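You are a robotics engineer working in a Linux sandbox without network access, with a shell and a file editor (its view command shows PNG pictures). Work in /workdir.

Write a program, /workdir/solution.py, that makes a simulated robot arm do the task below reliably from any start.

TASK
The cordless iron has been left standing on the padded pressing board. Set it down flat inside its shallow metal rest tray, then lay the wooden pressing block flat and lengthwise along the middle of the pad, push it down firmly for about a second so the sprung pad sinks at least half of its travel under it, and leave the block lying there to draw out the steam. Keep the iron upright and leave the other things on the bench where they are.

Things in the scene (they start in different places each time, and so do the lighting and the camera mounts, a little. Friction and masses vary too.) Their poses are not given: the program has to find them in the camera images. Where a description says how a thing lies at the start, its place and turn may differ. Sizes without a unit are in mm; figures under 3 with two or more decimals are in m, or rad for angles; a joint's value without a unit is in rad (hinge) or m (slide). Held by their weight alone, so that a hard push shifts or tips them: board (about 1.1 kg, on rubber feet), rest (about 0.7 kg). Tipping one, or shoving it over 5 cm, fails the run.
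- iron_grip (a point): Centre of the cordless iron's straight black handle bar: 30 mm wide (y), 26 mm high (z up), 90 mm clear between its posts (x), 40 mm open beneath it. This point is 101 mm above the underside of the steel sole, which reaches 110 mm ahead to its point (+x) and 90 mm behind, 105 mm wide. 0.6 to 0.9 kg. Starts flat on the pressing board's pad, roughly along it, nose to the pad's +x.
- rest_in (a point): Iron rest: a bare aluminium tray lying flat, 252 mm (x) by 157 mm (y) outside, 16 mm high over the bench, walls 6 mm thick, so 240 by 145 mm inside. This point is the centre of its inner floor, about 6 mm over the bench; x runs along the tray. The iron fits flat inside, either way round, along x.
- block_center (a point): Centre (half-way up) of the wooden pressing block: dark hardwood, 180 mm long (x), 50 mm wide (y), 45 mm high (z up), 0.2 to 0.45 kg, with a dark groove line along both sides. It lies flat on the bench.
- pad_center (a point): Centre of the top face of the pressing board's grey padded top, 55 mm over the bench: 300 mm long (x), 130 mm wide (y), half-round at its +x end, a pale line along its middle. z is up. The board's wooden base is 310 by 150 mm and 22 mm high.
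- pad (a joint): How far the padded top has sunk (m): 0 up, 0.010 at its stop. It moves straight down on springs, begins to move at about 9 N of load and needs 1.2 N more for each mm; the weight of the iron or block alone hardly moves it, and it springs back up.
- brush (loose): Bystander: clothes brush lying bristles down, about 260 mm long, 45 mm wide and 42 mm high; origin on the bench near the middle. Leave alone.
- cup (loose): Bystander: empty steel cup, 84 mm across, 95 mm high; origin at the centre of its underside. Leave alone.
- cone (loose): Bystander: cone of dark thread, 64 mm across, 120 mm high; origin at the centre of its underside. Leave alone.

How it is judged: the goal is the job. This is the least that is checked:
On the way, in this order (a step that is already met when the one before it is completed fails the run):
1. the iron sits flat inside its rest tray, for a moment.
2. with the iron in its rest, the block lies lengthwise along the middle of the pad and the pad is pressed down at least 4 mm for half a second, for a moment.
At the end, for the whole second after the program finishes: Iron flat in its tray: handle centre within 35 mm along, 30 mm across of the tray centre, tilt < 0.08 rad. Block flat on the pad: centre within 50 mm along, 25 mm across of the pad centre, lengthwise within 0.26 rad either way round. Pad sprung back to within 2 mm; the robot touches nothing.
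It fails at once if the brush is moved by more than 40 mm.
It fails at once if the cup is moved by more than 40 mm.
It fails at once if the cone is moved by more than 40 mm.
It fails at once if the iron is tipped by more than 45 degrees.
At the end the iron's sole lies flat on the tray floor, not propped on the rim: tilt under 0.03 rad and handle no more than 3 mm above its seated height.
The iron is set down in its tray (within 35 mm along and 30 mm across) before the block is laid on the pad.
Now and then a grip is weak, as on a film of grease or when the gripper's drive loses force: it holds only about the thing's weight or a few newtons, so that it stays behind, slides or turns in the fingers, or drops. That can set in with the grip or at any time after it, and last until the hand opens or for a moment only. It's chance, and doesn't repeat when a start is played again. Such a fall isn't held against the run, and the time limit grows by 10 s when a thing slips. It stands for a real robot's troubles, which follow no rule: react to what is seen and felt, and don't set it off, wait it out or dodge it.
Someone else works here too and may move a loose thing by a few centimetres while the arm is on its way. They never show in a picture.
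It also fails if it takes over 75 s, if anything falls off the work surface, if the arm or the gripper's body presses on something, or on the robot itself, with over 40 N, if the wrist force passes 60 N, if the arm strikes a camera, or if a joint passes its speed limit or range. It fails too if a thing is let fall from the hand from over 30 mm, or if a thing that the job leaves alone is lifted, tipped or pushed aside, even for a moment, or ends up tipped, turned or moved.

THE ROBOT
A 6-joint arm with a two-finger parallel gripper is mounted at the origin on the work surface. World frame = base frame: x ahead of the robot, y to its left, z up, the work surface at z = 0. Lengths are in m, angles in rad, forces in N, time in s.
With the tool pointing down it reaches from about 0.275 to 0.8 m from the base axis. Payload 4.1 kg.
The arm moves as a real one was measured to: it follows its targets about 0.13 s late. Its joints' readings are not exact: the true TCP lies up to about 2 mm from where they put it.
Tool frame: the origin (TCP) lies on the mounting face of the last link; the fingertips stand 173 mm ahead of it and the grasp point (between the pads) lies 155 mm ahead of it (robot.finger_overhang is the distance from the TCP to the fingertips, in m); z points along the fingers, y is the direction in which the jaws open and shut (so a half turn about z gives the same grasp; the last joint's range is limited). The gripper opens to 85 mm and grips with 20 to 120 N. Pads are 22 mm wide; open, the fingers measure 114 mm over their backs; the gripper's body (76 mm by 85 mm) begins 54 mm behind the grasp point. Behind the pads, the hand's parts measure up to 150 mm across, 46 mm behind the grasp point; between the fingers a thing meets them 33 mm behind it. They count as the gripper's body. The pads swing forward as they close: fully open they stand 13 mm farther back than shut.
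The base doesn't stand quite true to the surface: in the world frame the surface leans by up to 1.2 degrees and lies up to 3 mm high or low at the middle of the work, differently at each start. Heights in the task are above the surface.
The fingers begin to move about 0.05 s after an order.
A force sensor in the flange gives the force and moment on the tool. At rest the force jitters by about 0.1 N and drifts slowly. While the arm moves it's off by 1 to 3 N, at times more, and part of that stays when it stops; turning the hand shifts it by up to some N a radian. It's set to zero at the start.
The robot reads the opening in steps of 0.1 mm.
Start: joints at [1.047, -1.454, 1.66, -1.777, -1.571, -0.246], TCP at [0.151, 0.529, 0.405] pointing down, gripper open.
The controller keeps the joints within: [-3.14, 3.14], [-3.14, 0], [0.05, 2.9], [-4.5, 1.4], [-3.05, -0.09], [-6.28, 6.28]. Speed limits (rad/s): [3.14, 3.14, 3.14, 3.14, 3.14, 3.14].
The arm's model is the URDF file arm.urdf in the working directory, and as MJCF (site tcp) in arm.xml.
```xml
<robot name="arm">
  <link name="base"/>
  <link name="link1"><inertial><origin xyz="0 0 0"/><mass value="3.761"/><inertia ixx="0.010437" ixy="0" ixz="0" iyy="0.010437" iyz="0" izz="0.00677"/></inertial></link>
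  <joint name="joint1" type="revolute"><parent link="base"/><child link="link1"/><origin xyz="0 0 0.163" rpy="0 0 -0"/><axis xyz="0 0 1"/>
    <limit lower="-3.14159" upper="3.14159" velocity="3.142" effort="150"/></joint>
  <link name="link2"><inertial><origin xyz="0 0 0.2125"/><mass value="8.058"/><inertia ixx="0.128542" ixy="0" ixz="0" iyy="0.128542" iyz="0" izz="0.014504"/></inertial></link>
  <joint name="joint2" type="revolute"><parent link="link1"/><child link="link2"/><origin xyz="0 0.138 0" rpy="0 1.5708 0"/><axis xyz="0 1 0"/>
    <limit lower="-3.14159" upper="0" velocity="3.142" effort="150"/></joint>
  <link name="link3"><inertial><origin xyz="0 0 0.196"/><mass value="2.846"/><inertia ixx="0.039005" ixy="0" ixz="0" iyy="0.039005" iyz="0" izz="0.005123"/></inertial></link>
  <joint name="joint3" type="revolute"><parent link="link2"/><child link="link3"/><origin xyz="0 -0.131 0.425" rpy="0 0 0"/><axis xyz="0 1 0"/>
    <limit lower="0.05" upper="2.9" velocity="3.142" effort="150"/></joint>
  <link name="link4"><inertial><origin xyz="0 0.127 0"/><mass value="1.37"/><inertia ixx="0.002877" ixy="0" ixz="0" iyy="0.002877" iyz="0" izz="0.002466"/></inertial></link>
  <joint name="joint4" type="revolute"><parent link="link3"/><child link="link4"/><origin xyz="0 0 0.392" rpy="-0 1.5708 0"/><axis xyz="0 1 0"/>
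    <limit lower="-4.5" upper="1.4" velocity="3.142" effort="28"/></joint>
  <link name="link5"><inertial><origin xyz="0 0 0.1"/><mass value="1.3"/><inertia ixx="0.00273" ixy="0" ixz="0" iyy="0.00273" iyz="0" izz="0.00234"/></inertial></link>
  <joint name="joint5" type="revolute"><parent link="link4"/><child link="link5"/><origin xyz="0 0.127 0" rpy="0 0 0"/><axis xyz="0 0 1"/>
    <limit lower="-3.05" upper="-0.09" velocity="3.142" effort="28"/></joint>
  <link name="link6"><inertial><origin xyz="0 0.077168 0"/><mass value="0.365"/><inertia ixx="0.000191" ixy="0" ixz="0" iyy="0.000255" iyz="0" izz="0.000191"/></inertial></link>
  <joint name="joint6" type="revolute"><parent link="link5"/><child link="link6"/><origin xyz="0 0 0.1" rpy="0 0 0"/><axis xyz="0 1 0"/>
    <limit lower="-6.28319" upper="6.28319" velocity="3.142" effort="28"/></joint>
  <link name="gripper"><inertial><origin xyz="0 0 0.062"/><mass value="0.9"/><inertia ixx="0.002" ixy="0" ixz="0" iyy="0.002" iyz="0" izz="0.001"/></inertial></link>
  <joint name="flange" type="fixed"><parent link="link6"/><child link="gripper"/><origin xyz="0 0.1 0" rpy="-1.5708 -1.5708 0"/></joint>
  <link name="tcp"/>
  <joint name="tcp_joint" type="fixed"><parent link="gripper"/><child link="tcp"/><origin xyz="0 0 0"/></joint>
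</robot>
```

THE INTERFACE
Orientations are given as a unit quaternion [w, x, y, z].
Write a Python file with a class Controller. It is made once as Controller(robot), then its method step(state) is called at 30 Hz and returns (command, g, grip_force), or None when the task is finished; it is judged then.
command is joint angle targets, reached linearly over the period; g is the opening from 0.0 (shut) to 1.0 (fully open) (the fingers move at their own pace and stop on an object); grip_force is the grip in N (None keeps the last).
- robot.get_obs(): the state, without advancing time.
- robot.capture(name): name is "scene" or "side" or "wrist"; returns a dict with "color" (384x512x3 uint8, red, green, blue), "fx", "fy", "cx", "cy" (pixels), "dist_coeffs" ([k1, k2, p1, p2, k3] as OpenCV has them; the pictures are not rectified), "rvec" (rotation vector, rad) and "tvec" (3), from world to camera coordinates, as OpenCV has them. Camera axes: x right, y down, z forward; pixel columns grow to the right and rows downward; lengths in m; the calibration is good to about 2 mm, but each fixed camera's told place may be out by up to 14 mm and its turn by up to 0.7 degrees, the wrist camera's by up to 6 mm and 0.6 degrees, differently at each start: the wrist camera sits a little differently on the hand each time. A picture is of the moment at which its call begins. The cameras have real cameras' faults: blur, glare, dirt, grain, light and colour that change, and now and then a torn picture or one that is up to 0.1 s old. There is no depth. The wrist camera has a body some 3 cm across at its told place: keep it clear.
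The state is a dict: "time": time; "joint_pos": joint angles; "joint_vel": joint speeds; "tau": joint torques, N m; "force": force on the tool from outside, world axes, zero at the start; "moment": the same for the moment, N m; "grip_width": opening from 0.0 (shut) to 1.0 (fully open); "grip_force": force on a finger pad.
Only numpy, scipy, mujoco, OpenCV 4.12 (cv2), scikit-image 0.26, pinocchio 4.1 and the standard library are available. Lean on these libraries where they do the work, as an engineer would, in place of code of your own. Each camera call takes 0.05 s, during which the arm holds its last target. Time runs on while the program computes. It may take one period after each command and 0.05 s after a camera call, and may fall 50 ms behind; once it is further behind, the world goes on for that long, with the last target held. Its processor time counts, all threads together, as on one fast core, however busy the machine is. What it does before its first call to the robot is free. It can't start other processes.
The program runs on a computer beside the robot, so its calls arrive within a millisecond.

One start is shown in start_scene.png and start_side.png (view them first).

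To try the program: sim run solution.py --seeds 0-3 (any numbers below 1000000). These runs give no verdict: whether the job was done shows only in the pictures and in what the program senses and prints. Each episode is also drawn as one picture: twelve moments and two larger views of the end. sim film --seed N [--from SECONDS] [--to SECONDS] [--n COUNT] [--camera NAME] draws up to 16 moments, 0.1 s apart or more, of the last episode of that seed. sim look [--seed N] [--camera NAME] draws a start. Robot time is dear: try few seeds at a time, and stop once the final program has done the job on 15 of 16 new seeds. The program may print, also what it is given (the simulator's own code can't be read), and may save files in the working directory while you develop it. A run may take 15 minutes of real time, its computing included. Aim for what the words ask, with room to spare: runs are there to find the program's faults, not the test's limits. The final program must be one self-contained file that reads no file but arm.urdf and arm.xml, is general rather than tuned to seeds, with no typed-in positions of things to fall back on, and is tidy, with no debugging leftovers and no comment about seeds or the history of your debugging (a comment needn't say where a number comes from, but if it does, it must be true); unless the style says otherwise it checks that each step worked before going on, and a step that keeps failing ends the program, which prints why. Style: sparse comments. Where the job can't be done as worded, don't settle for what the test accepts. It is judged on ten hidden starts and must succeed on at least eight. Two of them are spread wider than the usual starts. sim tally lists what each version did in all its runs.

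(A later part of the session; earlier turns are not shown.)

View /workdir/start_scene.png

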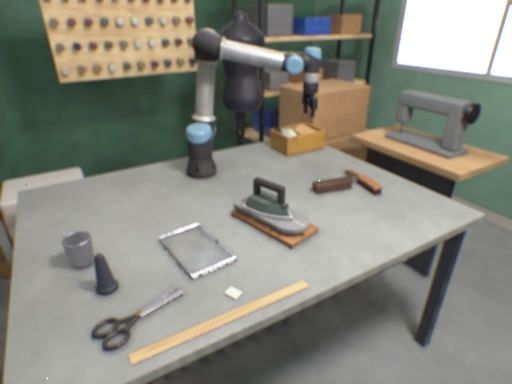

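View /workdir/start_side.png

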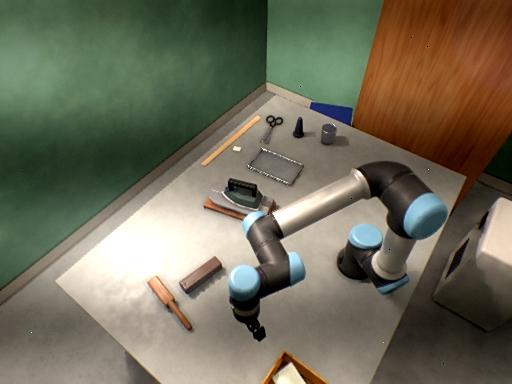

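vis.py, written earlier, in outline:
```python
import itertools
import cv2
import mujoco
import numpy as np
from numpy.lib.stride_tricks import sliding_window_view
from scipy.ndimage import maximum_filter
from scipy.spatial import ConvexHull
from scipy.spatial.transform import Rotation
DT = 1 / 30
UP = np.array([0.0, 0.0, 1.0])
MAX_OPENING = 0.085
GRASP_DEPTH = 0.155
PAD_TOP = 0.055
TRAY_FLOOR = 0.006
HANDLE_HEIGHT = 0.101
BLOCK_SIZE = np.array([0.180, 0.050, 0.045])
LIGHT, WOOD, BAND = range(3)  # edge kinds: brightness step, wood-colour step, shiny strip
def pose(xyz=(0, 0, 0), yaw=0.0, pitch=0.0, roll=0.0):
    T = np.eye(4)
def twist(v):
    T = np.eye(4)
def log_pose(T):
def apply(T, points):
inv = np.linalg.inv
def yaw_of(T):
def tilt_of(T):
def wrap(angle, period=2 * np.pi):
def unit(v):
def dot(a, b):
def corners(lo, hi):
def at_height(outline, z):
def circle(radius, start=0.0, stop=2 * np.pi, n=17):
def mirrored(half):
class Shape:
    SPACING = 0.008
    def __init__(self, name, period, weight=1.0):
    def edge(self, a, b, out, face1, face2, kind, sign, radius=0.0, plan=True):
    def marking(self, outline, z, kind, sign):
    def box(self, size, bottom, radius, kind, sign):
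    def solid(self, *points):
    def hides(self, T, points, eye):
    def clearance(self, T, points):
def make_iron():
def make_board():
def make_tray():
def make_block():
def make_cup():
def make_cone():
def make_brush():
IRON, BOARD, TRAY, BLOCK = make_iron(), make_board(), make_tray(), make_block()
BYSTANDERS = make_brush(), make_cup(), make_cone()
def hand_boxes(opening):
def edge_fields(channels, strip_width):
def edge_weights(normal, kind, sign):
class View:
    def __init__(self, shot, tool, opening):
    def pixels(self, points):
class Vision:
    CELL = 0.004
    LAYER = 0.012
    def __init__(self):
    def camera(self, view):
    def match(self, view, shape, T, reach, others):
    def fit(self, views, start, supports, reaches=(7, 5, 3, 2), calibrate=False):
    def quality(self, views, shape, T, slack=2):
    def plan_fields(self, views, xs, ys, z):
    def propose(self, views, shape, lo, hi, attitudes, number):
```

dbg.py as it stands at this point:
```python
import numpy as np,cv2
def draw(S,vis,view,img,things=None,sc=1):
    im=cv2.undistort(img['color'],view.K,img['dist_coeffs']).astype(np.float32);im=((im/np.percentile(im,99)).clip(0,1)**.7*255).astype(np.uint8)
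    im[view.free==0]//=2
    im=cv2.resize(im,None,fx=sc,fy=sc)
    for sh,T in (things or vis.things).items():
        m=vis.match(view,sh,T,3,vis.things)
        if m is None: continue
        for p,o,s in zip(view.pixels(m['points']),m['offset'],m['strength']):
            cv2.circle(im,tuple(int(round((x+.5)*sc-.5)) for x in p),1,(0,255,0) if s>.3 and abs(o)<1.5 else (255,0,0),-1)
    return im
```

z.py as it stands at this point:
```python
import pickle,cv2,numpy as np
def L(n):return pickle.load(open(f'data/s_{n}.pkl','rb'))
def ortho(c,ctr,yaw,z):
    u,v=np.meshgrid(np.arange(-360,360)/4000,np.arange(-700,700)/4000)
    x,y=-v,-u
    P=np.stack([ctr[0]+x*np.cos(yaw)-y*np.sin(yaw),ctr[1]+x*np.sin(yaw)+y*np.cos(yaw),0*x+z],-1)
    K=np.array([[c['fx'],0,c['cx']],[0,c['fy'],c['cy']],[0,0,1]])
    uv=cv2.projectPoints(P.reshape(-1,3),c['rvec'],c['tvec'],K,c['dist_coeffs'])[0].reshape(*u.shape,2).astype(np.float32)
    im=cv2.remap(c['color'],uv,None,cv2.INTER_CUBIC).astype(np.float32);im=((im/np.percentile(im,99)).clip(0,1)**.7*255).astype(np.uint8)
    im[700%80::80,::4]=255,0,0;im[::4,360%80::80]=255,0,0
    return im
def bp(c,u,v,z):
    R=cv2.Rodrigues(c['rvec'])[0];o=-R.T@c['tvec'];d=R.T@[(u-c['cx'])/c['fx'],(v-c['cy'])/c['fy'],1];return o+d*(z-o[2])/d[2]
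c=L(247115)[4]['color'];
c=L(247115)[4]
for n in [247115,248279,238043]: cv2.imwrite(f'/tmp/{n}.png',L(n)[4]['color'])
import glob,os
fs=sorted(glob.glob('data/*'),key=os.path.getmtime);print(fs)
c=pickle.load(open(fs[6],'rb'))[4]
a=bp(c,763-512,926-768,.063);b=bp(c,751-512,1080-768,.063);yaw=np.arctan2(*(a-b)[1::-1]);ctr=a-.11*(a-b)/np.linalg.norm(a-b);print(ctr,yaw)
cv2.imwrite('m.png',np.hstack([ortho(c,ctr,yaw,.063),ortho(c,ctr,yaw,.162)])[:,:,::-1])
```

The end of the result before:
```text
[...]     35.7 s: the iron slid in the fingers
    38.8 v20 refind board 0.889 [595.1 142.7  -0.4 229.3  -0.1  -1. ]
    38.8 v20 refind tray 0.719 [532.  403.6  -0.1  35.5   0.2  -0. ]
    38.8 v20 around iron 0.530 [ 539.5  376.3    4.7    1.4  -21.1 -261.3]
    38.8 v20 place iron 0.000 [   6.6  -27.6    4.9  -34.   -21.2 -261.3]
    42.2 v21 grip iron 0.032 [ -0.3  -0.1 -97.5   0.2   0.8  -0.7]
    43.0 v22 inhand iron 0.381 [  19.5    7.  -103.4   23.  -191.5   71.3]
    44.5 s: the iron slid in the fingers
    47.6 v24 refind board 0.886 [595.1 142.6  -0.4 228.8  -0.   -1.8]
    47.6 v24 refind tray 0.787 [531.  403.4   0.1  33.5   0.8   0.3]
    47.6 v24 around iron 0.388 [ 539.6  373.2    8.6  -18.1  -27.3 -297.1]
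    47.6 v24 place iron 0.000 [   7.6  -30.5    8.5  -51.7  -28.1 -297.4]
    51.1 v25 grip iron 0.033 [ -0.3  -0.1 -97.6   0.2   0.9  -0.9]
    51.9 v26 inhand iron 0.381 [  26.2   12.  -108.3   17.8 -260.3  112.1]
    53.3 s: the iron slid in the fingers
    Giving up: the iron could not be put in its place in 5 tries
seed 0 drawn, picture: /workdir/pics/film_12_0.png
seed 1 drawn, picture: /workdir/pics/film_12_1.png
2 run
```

```bash
cd /workdir; cat > show.py <<'E'
import pickle,sys,numpy as np,cv2
import vis as S
from vis import *
from dbg import draw
SH={s.name:s for s in (IRON,BOARD,TRAY,BLOCK,*BYSTANDERS)}
def load(tag):
    d=pickle.load(open(f'data/r_{tag}.pkl','rb'));V=Vision();V.mount_error=d['mount'];V.bench=d['bench'];return d,V
def view(d,V,i):
    s=d['shots'][i];V.things={SH[k]:v for k,v in s.get('things',{}).items()};return View(s['shot'],s['tool'],s['opening'])
if __name__=='__main__':
    ims=[]
    for a in sys.argv[1:]:
        tag,idx=a.split(':');d,V=load(tag)
        for i in map(int,idx.split(',')):
            v=view(d,V,i);im=draw(S,V,v,d['shots'][i]['shot']);cv2.putText(im,f'{tag}:{i}',(8,22),0,.6,(255,255,0),2);ims.append(im)
    while len(ims)%3: ims.append(ims[0]*0)
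    cv2.imwrite('m.png',np.vstack([np.hstack(ims[i:i+3]) for i in range(0,len(ims),3)])[:,:,::-1])
E
cat > lg.py <<'E'
import pickle,sys,numpy as np
np.set_printoptions(precision=1,suppress=True,linewidth=200)
L=pickle.load(open(f'data/r_{sys.argv[1]}.pkl','rb'))['log'];a,b,k=float(sys.argv[2]),float(sys.argv[3]),int(sys.argv[4])
for r in L[(L[:,0]>a)&(L[:,0]<b)][::k]: print(f'{r[0]:.2f} zc {r[3]*1e3:.1f}',r[7:10]*1e3,'F',r[13:16],'M',r[16:19]*100,r[19:])
E
python show.py 243834:3,4,5,6,7,8 256594:5,6,7,8,10,12; python lg.py 243834 9.5 16 3
```

View /workdir/m.png

```text
9.53 zc 161.6 [589.  -69.  173.8] F [ 6.1 -8.8  0.1] M [-30.2 -21.1  -9.2] [85.  0.]
9.62 zc 154.7 [588.9 -68.9 164.1] F [ 7.  -8.6  0.2] M [-29.3 -21.3  -9.3] [85.  0.]
9.72 zc 152.4 [588.9 -68.9 156.8] F [ 6.  -9.1 -0.9] M [-31.4 -22.6  -9.9] [85.  0.]
9.82 zc 152.4 [588.8 -68.9 153.4] F [ 6.4 -9.  -0. ] M [-30.8 -21.9  -9.6] [85.  0.]
9.93 zc 152.4 [588.9 -68.9 152.5] F [ 6.3 -9.1  0.7] M [-30.9 -21.5  -9.8] [85.  0.]
10.03 zc 152.4 [588.9 -68.9 152.4] F [ 5.7 -9.2  0.2] M [-31.3 -20.3  -9.4] [79.5  0. ]
10.12 zc 152.4 [588.9 -68.9 152.4] F [ 5.9 -9.   0.6] M [-31.  -20.9  -9.6] [65.9  0. ]
10.22 zc 152.4 [588.9 -68.9 152.4] F [ 5.8 -9.   0.9] M [-31.3 -21.3  -9.3] [51.3  0. ]
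10.32 zc 152.4 [588.9 -68.9 152.4] F [ 5.7 -9.   0.9] M [-31.2 -20.8  -9.1] [36.  0.]
10.43 zc 152.4 [589.  -69.  152.5] F [ 5.7 -9.7  2.5] M [-13.6 -17.5  -7.5] [29.  73.5]
10.53 zc 153.1 [589.  -69.  152.5] F [ 5.5 -9.6  2.2] M [-13.  -20.2  -8.1] [29.  73.5]
10.62 zc 159.3 [588.9 -68.9 153.5] F [ 6.7 -8.7 -6.3] M [-17.  -44.  -12.5] [29.  72.2]
10.72 zc 167.5 [588.4 -68.8 157.6] F [ 6.  -9.  -8.2] M [-28.1 -27.1  -8.9] [29.  72.1]
10.82 zc 170.3 [588.6 -68.8 164.6] F [ 5.7 -9.6 -7.2] M [-30.  -26.9  -9.4] [29.  72.1]
10.93 zc 170.4 [588.7 -68.8 168.5] F [ 5.9 -9.  -8.2] M [-29.9 -26.8  -9.7] [29.  72.1]
11.03 zc 170.4 [588.6 -68.8 169.4] F [ 6.1 -8.8 -8.4] M [-29.5 -27.   -9.4] [29.  72.1]
11.28 zc 170.4 [588.6 -68.8 169.6] F [ 5.6 -8.9 -8.9] M [-31.2 -26.8  -8.8] [29.  72.1]
11.38 zc 170.4 [588.6 -68.9 169.6] F [ 5.8 -8.9 -8.9] M [-24.4 -27.4  -9.4] [29.  72.1]
11.47 zc 170.5 [588.1 -71.9 169.6] F [ 6.4 -6.3 -9.5] M [ 18.5 -33.7 -10.3] [29.  72.1]
11.57 zc 170.8 [586.2 -86.1 169.8] F [ 6.7 -5.  -7.4] M [ 45.5 -39.9 -10.3] [29.  72.1]
11.68 zc 171.3 [ 582.3 -117.3  170.1] F [ 6.1 -6.6 -6.9] M [ 42.5 -38.1 -10.6] [29.  72.1]
11.78 zc 171.8 [ 576.2 -165.2  170.5] F [ 6.2 -7.5 -7. ] M [ 20.9 -39.1 -10.2] [29. 72.]
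11.88 zc 172.4 [ 568.5 -223.9  171.1] F [  5.3 -10.   -7.8] M [-17.4 -39.  -10.1] [29. 72.]
11.97 zc 172.8 [ 560.  -285.   171.7] F [  6.3 -11.8  -8.2] M [-58.2 -32.5  -8.1] [29.  72.1]
12.07 zc 173.1 [ 552.  -339.1  172.1] F [  5.9 -11.5  -8.1] M [-89.7 -28.9  -6.5] [29.  72.1]
12.18 zc 173.3 [ 545.7 -378.6  172.2] F [  5.5 -13.1  -8.8] M [-105.8  -24.9   -5.6] [29.  72.1]
12.28 zc 173.3 [ 542.1 -400.3  172.2] F [  4.7 -11.5  -8. ] M [-91.1 -26.3  -5.5] [29.  72.1]
12.38 zc 173.3 [ 540.9 -407.7  172.3] F [  5.2 -10.3  -7.9] M [-51.8 -34.1  -8. ] [29.  72.1]
12.47 zc 173.3 [ 540.8 -409.3  172.3] F [ 5.7 -9.5 -7.8] M [-34.  -39.7  -9.3] [29.  72.1]
12.78 zc 173.3 [ 540.8 -409.6  172.4] F [ 6.2 -9.2 -8. ] M [-28.3 -40.5  -9.7] [29.  72.1]
12.88 zc 173.3 [ 540.9 -409.8  172.4] F [ 6.  -9.2 -7.6] M [-25.3 -35.5  -9.4] [29.  72.1]
12.98 zc 173.3 [ 540.9 -410.4  172.3] F [ 6.2 -9.7 -7.4] M [-21.  -21.7 -10.4] [29.  72.1]
13.08 zc 173.3 [ 540.4 -411.3  172.1] F [ 6.4 -8.9 -6.4] M [-13.5   1.5 -10.9] [29.  72.1]
13.18 zc 173.3 [ 539.8 -411.8  172.2] F [ 5.3 -8.9 -6.5] M [ -8.2  22.8 -12.5] [29.  72.1]
13.28 zc 173.3 [ 539.8 -412.1  172.3] F [  5.4 -10.1  -7.1] M [ -8.8  28.8 -12.9] [29.  72.1]
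13.38 zc 173.3 [ 539.8 -412.1  172.4] F [ 5.4 -9.5 -6.9] M [ -5.7  31.7 -12.4] [29.  72.1]
13.48 zc 173.0 [ 539.9 -412.1  172.3] F [ 4.9 -9.1 -6.7] M [ -4.3  32.9 -11.6] [29.  72.1]
13.58 zc 170.0 [ 539.9 -412.1  171.9] F [ 5.5 -9.5 -6.1] M [ -5.9  29.4 -12.9] [29.  72.1]
13.68 zc 164.3 [ 539.9 -412.2  169.4] F [ 6.1 -9.3 -5.7] M [ -5.4  29.1 -12.6] [29.  72.1]
13.78 zc 158.3 [ 539.9 -412.1  164.5] F [ 5.8 -9.2 -5.6] M [ -4.7  28.  -12.1] [29.  72.1]
13.88 zc 152.3 [ 539.9 -412.1  158.7] F [ 5.3 -9.1 -6.4] M [ -1.6  29.6 -11.4] [29.  72.1]
13.98 zc 146.3 [ 539.9 -412.1  152.7] F [ 5.5 -9.2 -5.3] M [ -3.2  29.3 -11.4] [29.  72.1]
14.08 zc 140.3 [ 539.9 -412.1  146.7] F [ 5.6 -9.2 -5.4] M [ -4.4  29.5 -12.4] [29.  72.1]
14.18 zc 134.3 [ 539.9 -412.1  140.7] F [ 5.8 -9.6 -5.8] M [ -6.   28.9 -13.1] [29.  72.1]
14.28 zc 129.0 [ 539.9 -412.1  134.8] F [ 5.8 -9.7 -6.4] M [ -5.2  29.8 -12.5] [29.  72.1]
14.38 zc 125.5 [ 539.8 -412.1  129.5] F [  5.8 -10.3  -6.4] M [ -6.2  30.3 -12.8] [29.  72.1]
14.48 zc 123.3 [ 539.8 -412.   125.5] F [ 5.7 -9.5 -6.2] M [ -4.6  29.8 -12.5] [29.  72.1]
14.58 zc 121.8 [ 539.8 -412.   123. ] F [ 5.9 -9.4 -7.2] M [ -5.2  30.8 -13.2] [29.  72.1]
14.68 zc 120.6 [ 539.8 -412.   121.3] F [ 5.7 -9.  -6.9] M [ -4.2  30.5 -12. ] [29.  72.1]
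14.78 zc 119.4 [ 539.8 -412.   120. ] F [ 5.8 -9.3 -6.3] M [ -4.7  29.1 -12.5] [29.  72.1]
14.88 zc 118.2 [ 539.8 -412.1  118.7] F [ 5.9 -9.9 -6.6] M [ -6.2  28.5 -13.1] [29.  72.1]
14.98 zc 117.0 [ 539.8 -412.1  117.5] F [ 5.4 -9.2 -6.6] M [ -4.3  30.3 -12.3] [29.  72.1]
15.08 zc 115.8 [ 539.8 -412.1  116.3] F [ 5.3 -9.2 -6. ] M [ -5.5  29.8 -12.3] [29.  72.1]
15.18 zc 114.6 [ 539.8 -412.1  115.1] F [ 5.4 -9.4 -6.1] M [ -4.9  30.1 -12.3] [29.  72.1]
15.28 zc 113.4 [ 539.8 -412.1  113.9] F [ 6.  -9.6 -6.3] M [ -6.1  29.  -13.3] [29.  72.1]
15.38 zc 112.2 [ 539.8 -412.1  112.7] F [  5.4 -10.1  -6.6] M [ -7.1  30.3 -13.3] [29.  72.1]
15.48 zc 112.1 [ 540.  -412.2  112. ] F [  6.  -10.1   0.5] M [  7.9   9.4 -16. ] [29. 73.]
15.58 zc 112.1 [ 540.  -412.2  111.9] F [  5.8 -10.    1.1] M [-22.6   1.4 -12.9] [39.6  0. ]
15.68 zc 112.1 [ 540.  -412.2  112.1] F [ 6.5 -9.6  1.1] M [-21.6  -0.5 -13.1] [54.  0.]
15.78 zc 112.1 [ 539.9 -412.1  112.1] F [ 6.4 -9.5  1. ] M [-21.3  -0.  -13.2] [55.  0.]
15.88 zc 116.8 [ 539.9 -412.1  112.3] F [ 6.4 -9.4  0.5] M [-20.6   0.2 -12.7] [55.  0.]
15.98 zc 138.7 [ 539.  -411.6  117. ] F [ 6.1 -9.3 -1.3] M [-20.7   3.  -12.2] [55.  0.]
```

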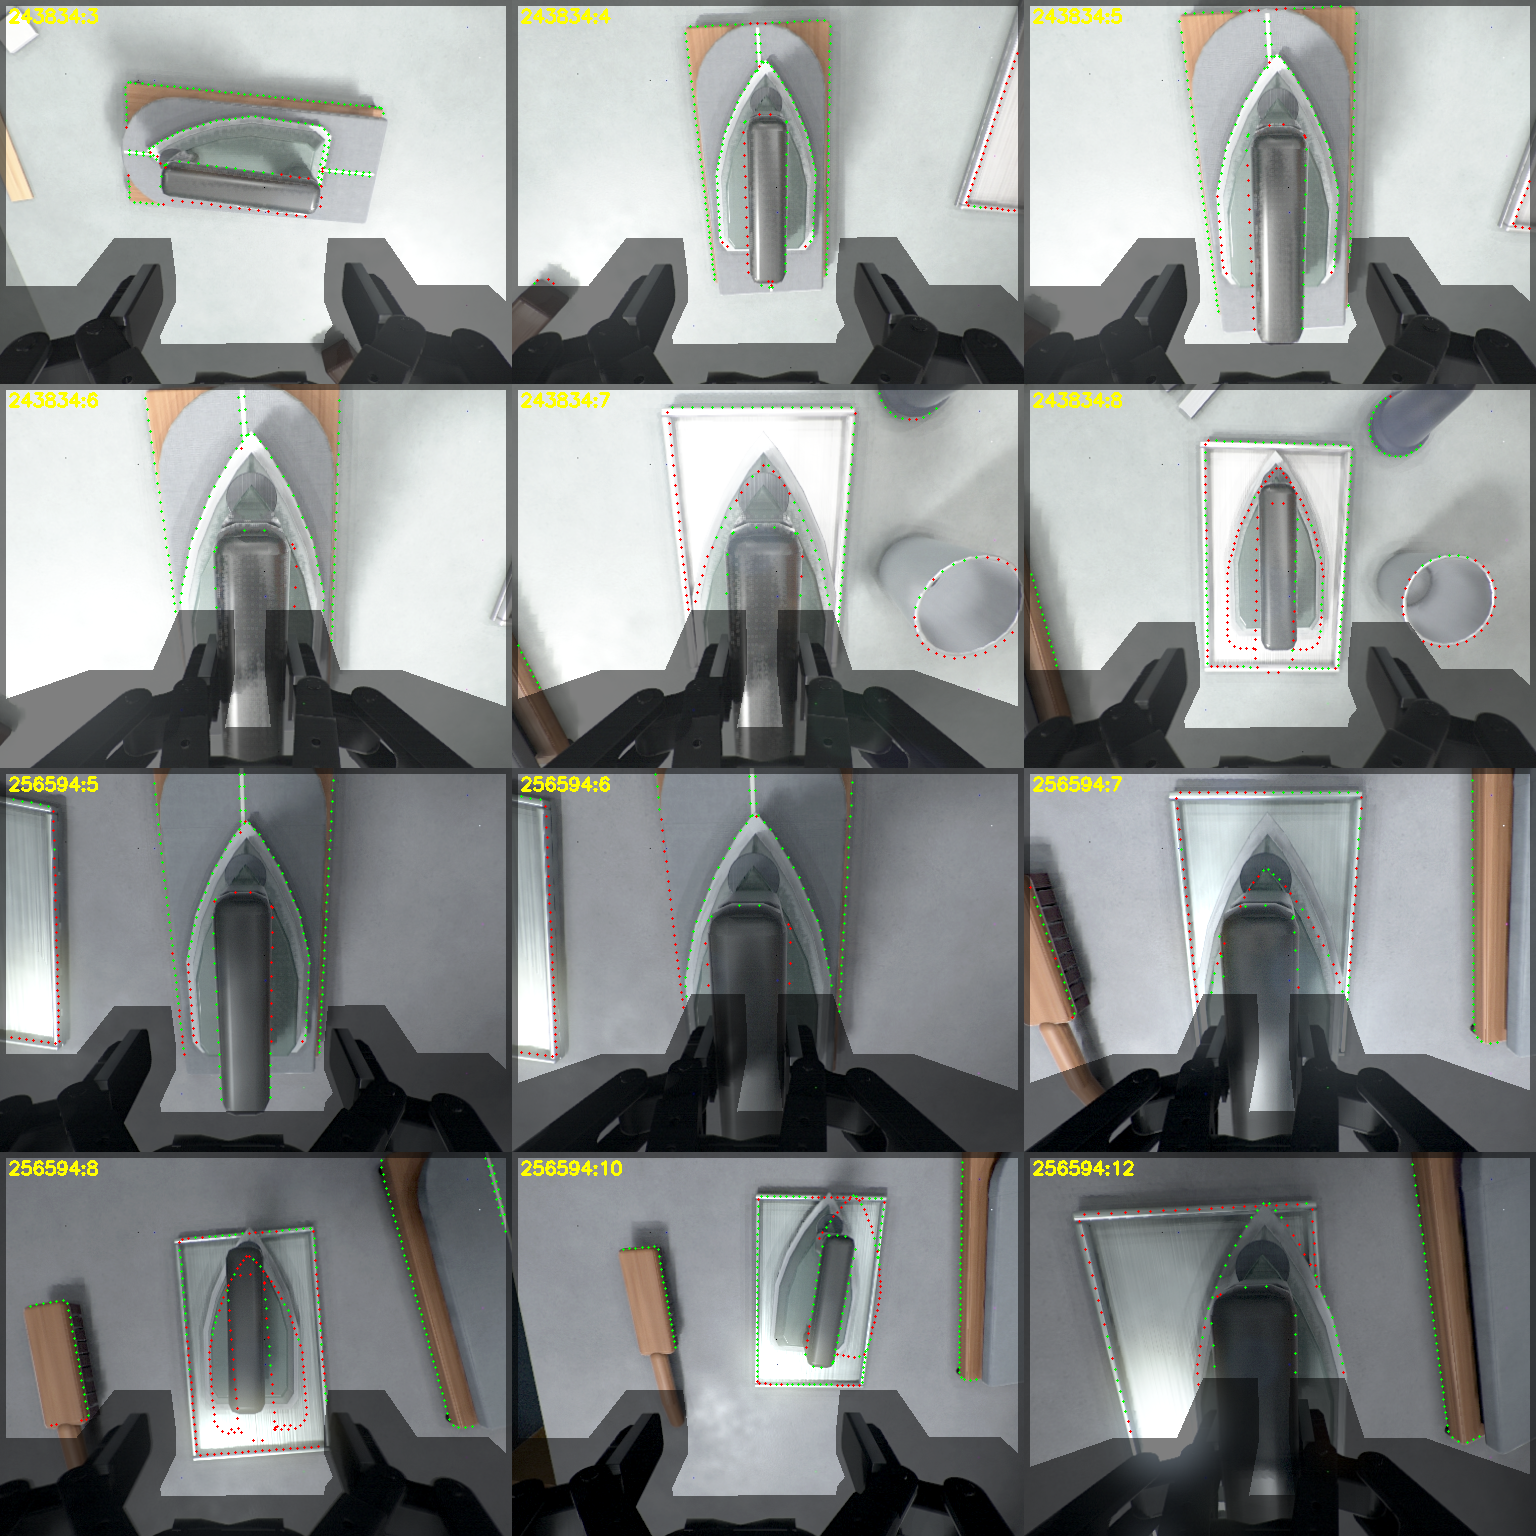

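```bash
cd /workdir; cat > z.py <<'E'
from show import *
def crop(tag,i,x,y,w,h,k):
    d,V=load(tag);im=d['shots'][i]['shot']['color'][y:y+h,x:x+w].astype(np.float32);im=(im/np.percentile(im,99)).clip(0,1)**.7*255
    return cv2.resize(im.astype(np.uint8),None,fx=k,fy=k,interpolation=cv2.INTER_CUBIC)
a=np.hstack([crop(243834,5,170,40,170,250,3),crop(256594,7,170,20,170,250,3),crop(256594,10,220,10,170,250,3)])
b=np.hstack([crop(243834,3,130,90,255,150,3),crop(256594,3,130,70,255,150,3)])
cv2.imwrite('m.png',np.vstack([a,b])[:,:,::-1])
E
python z.py
```

View /workdir/m.png

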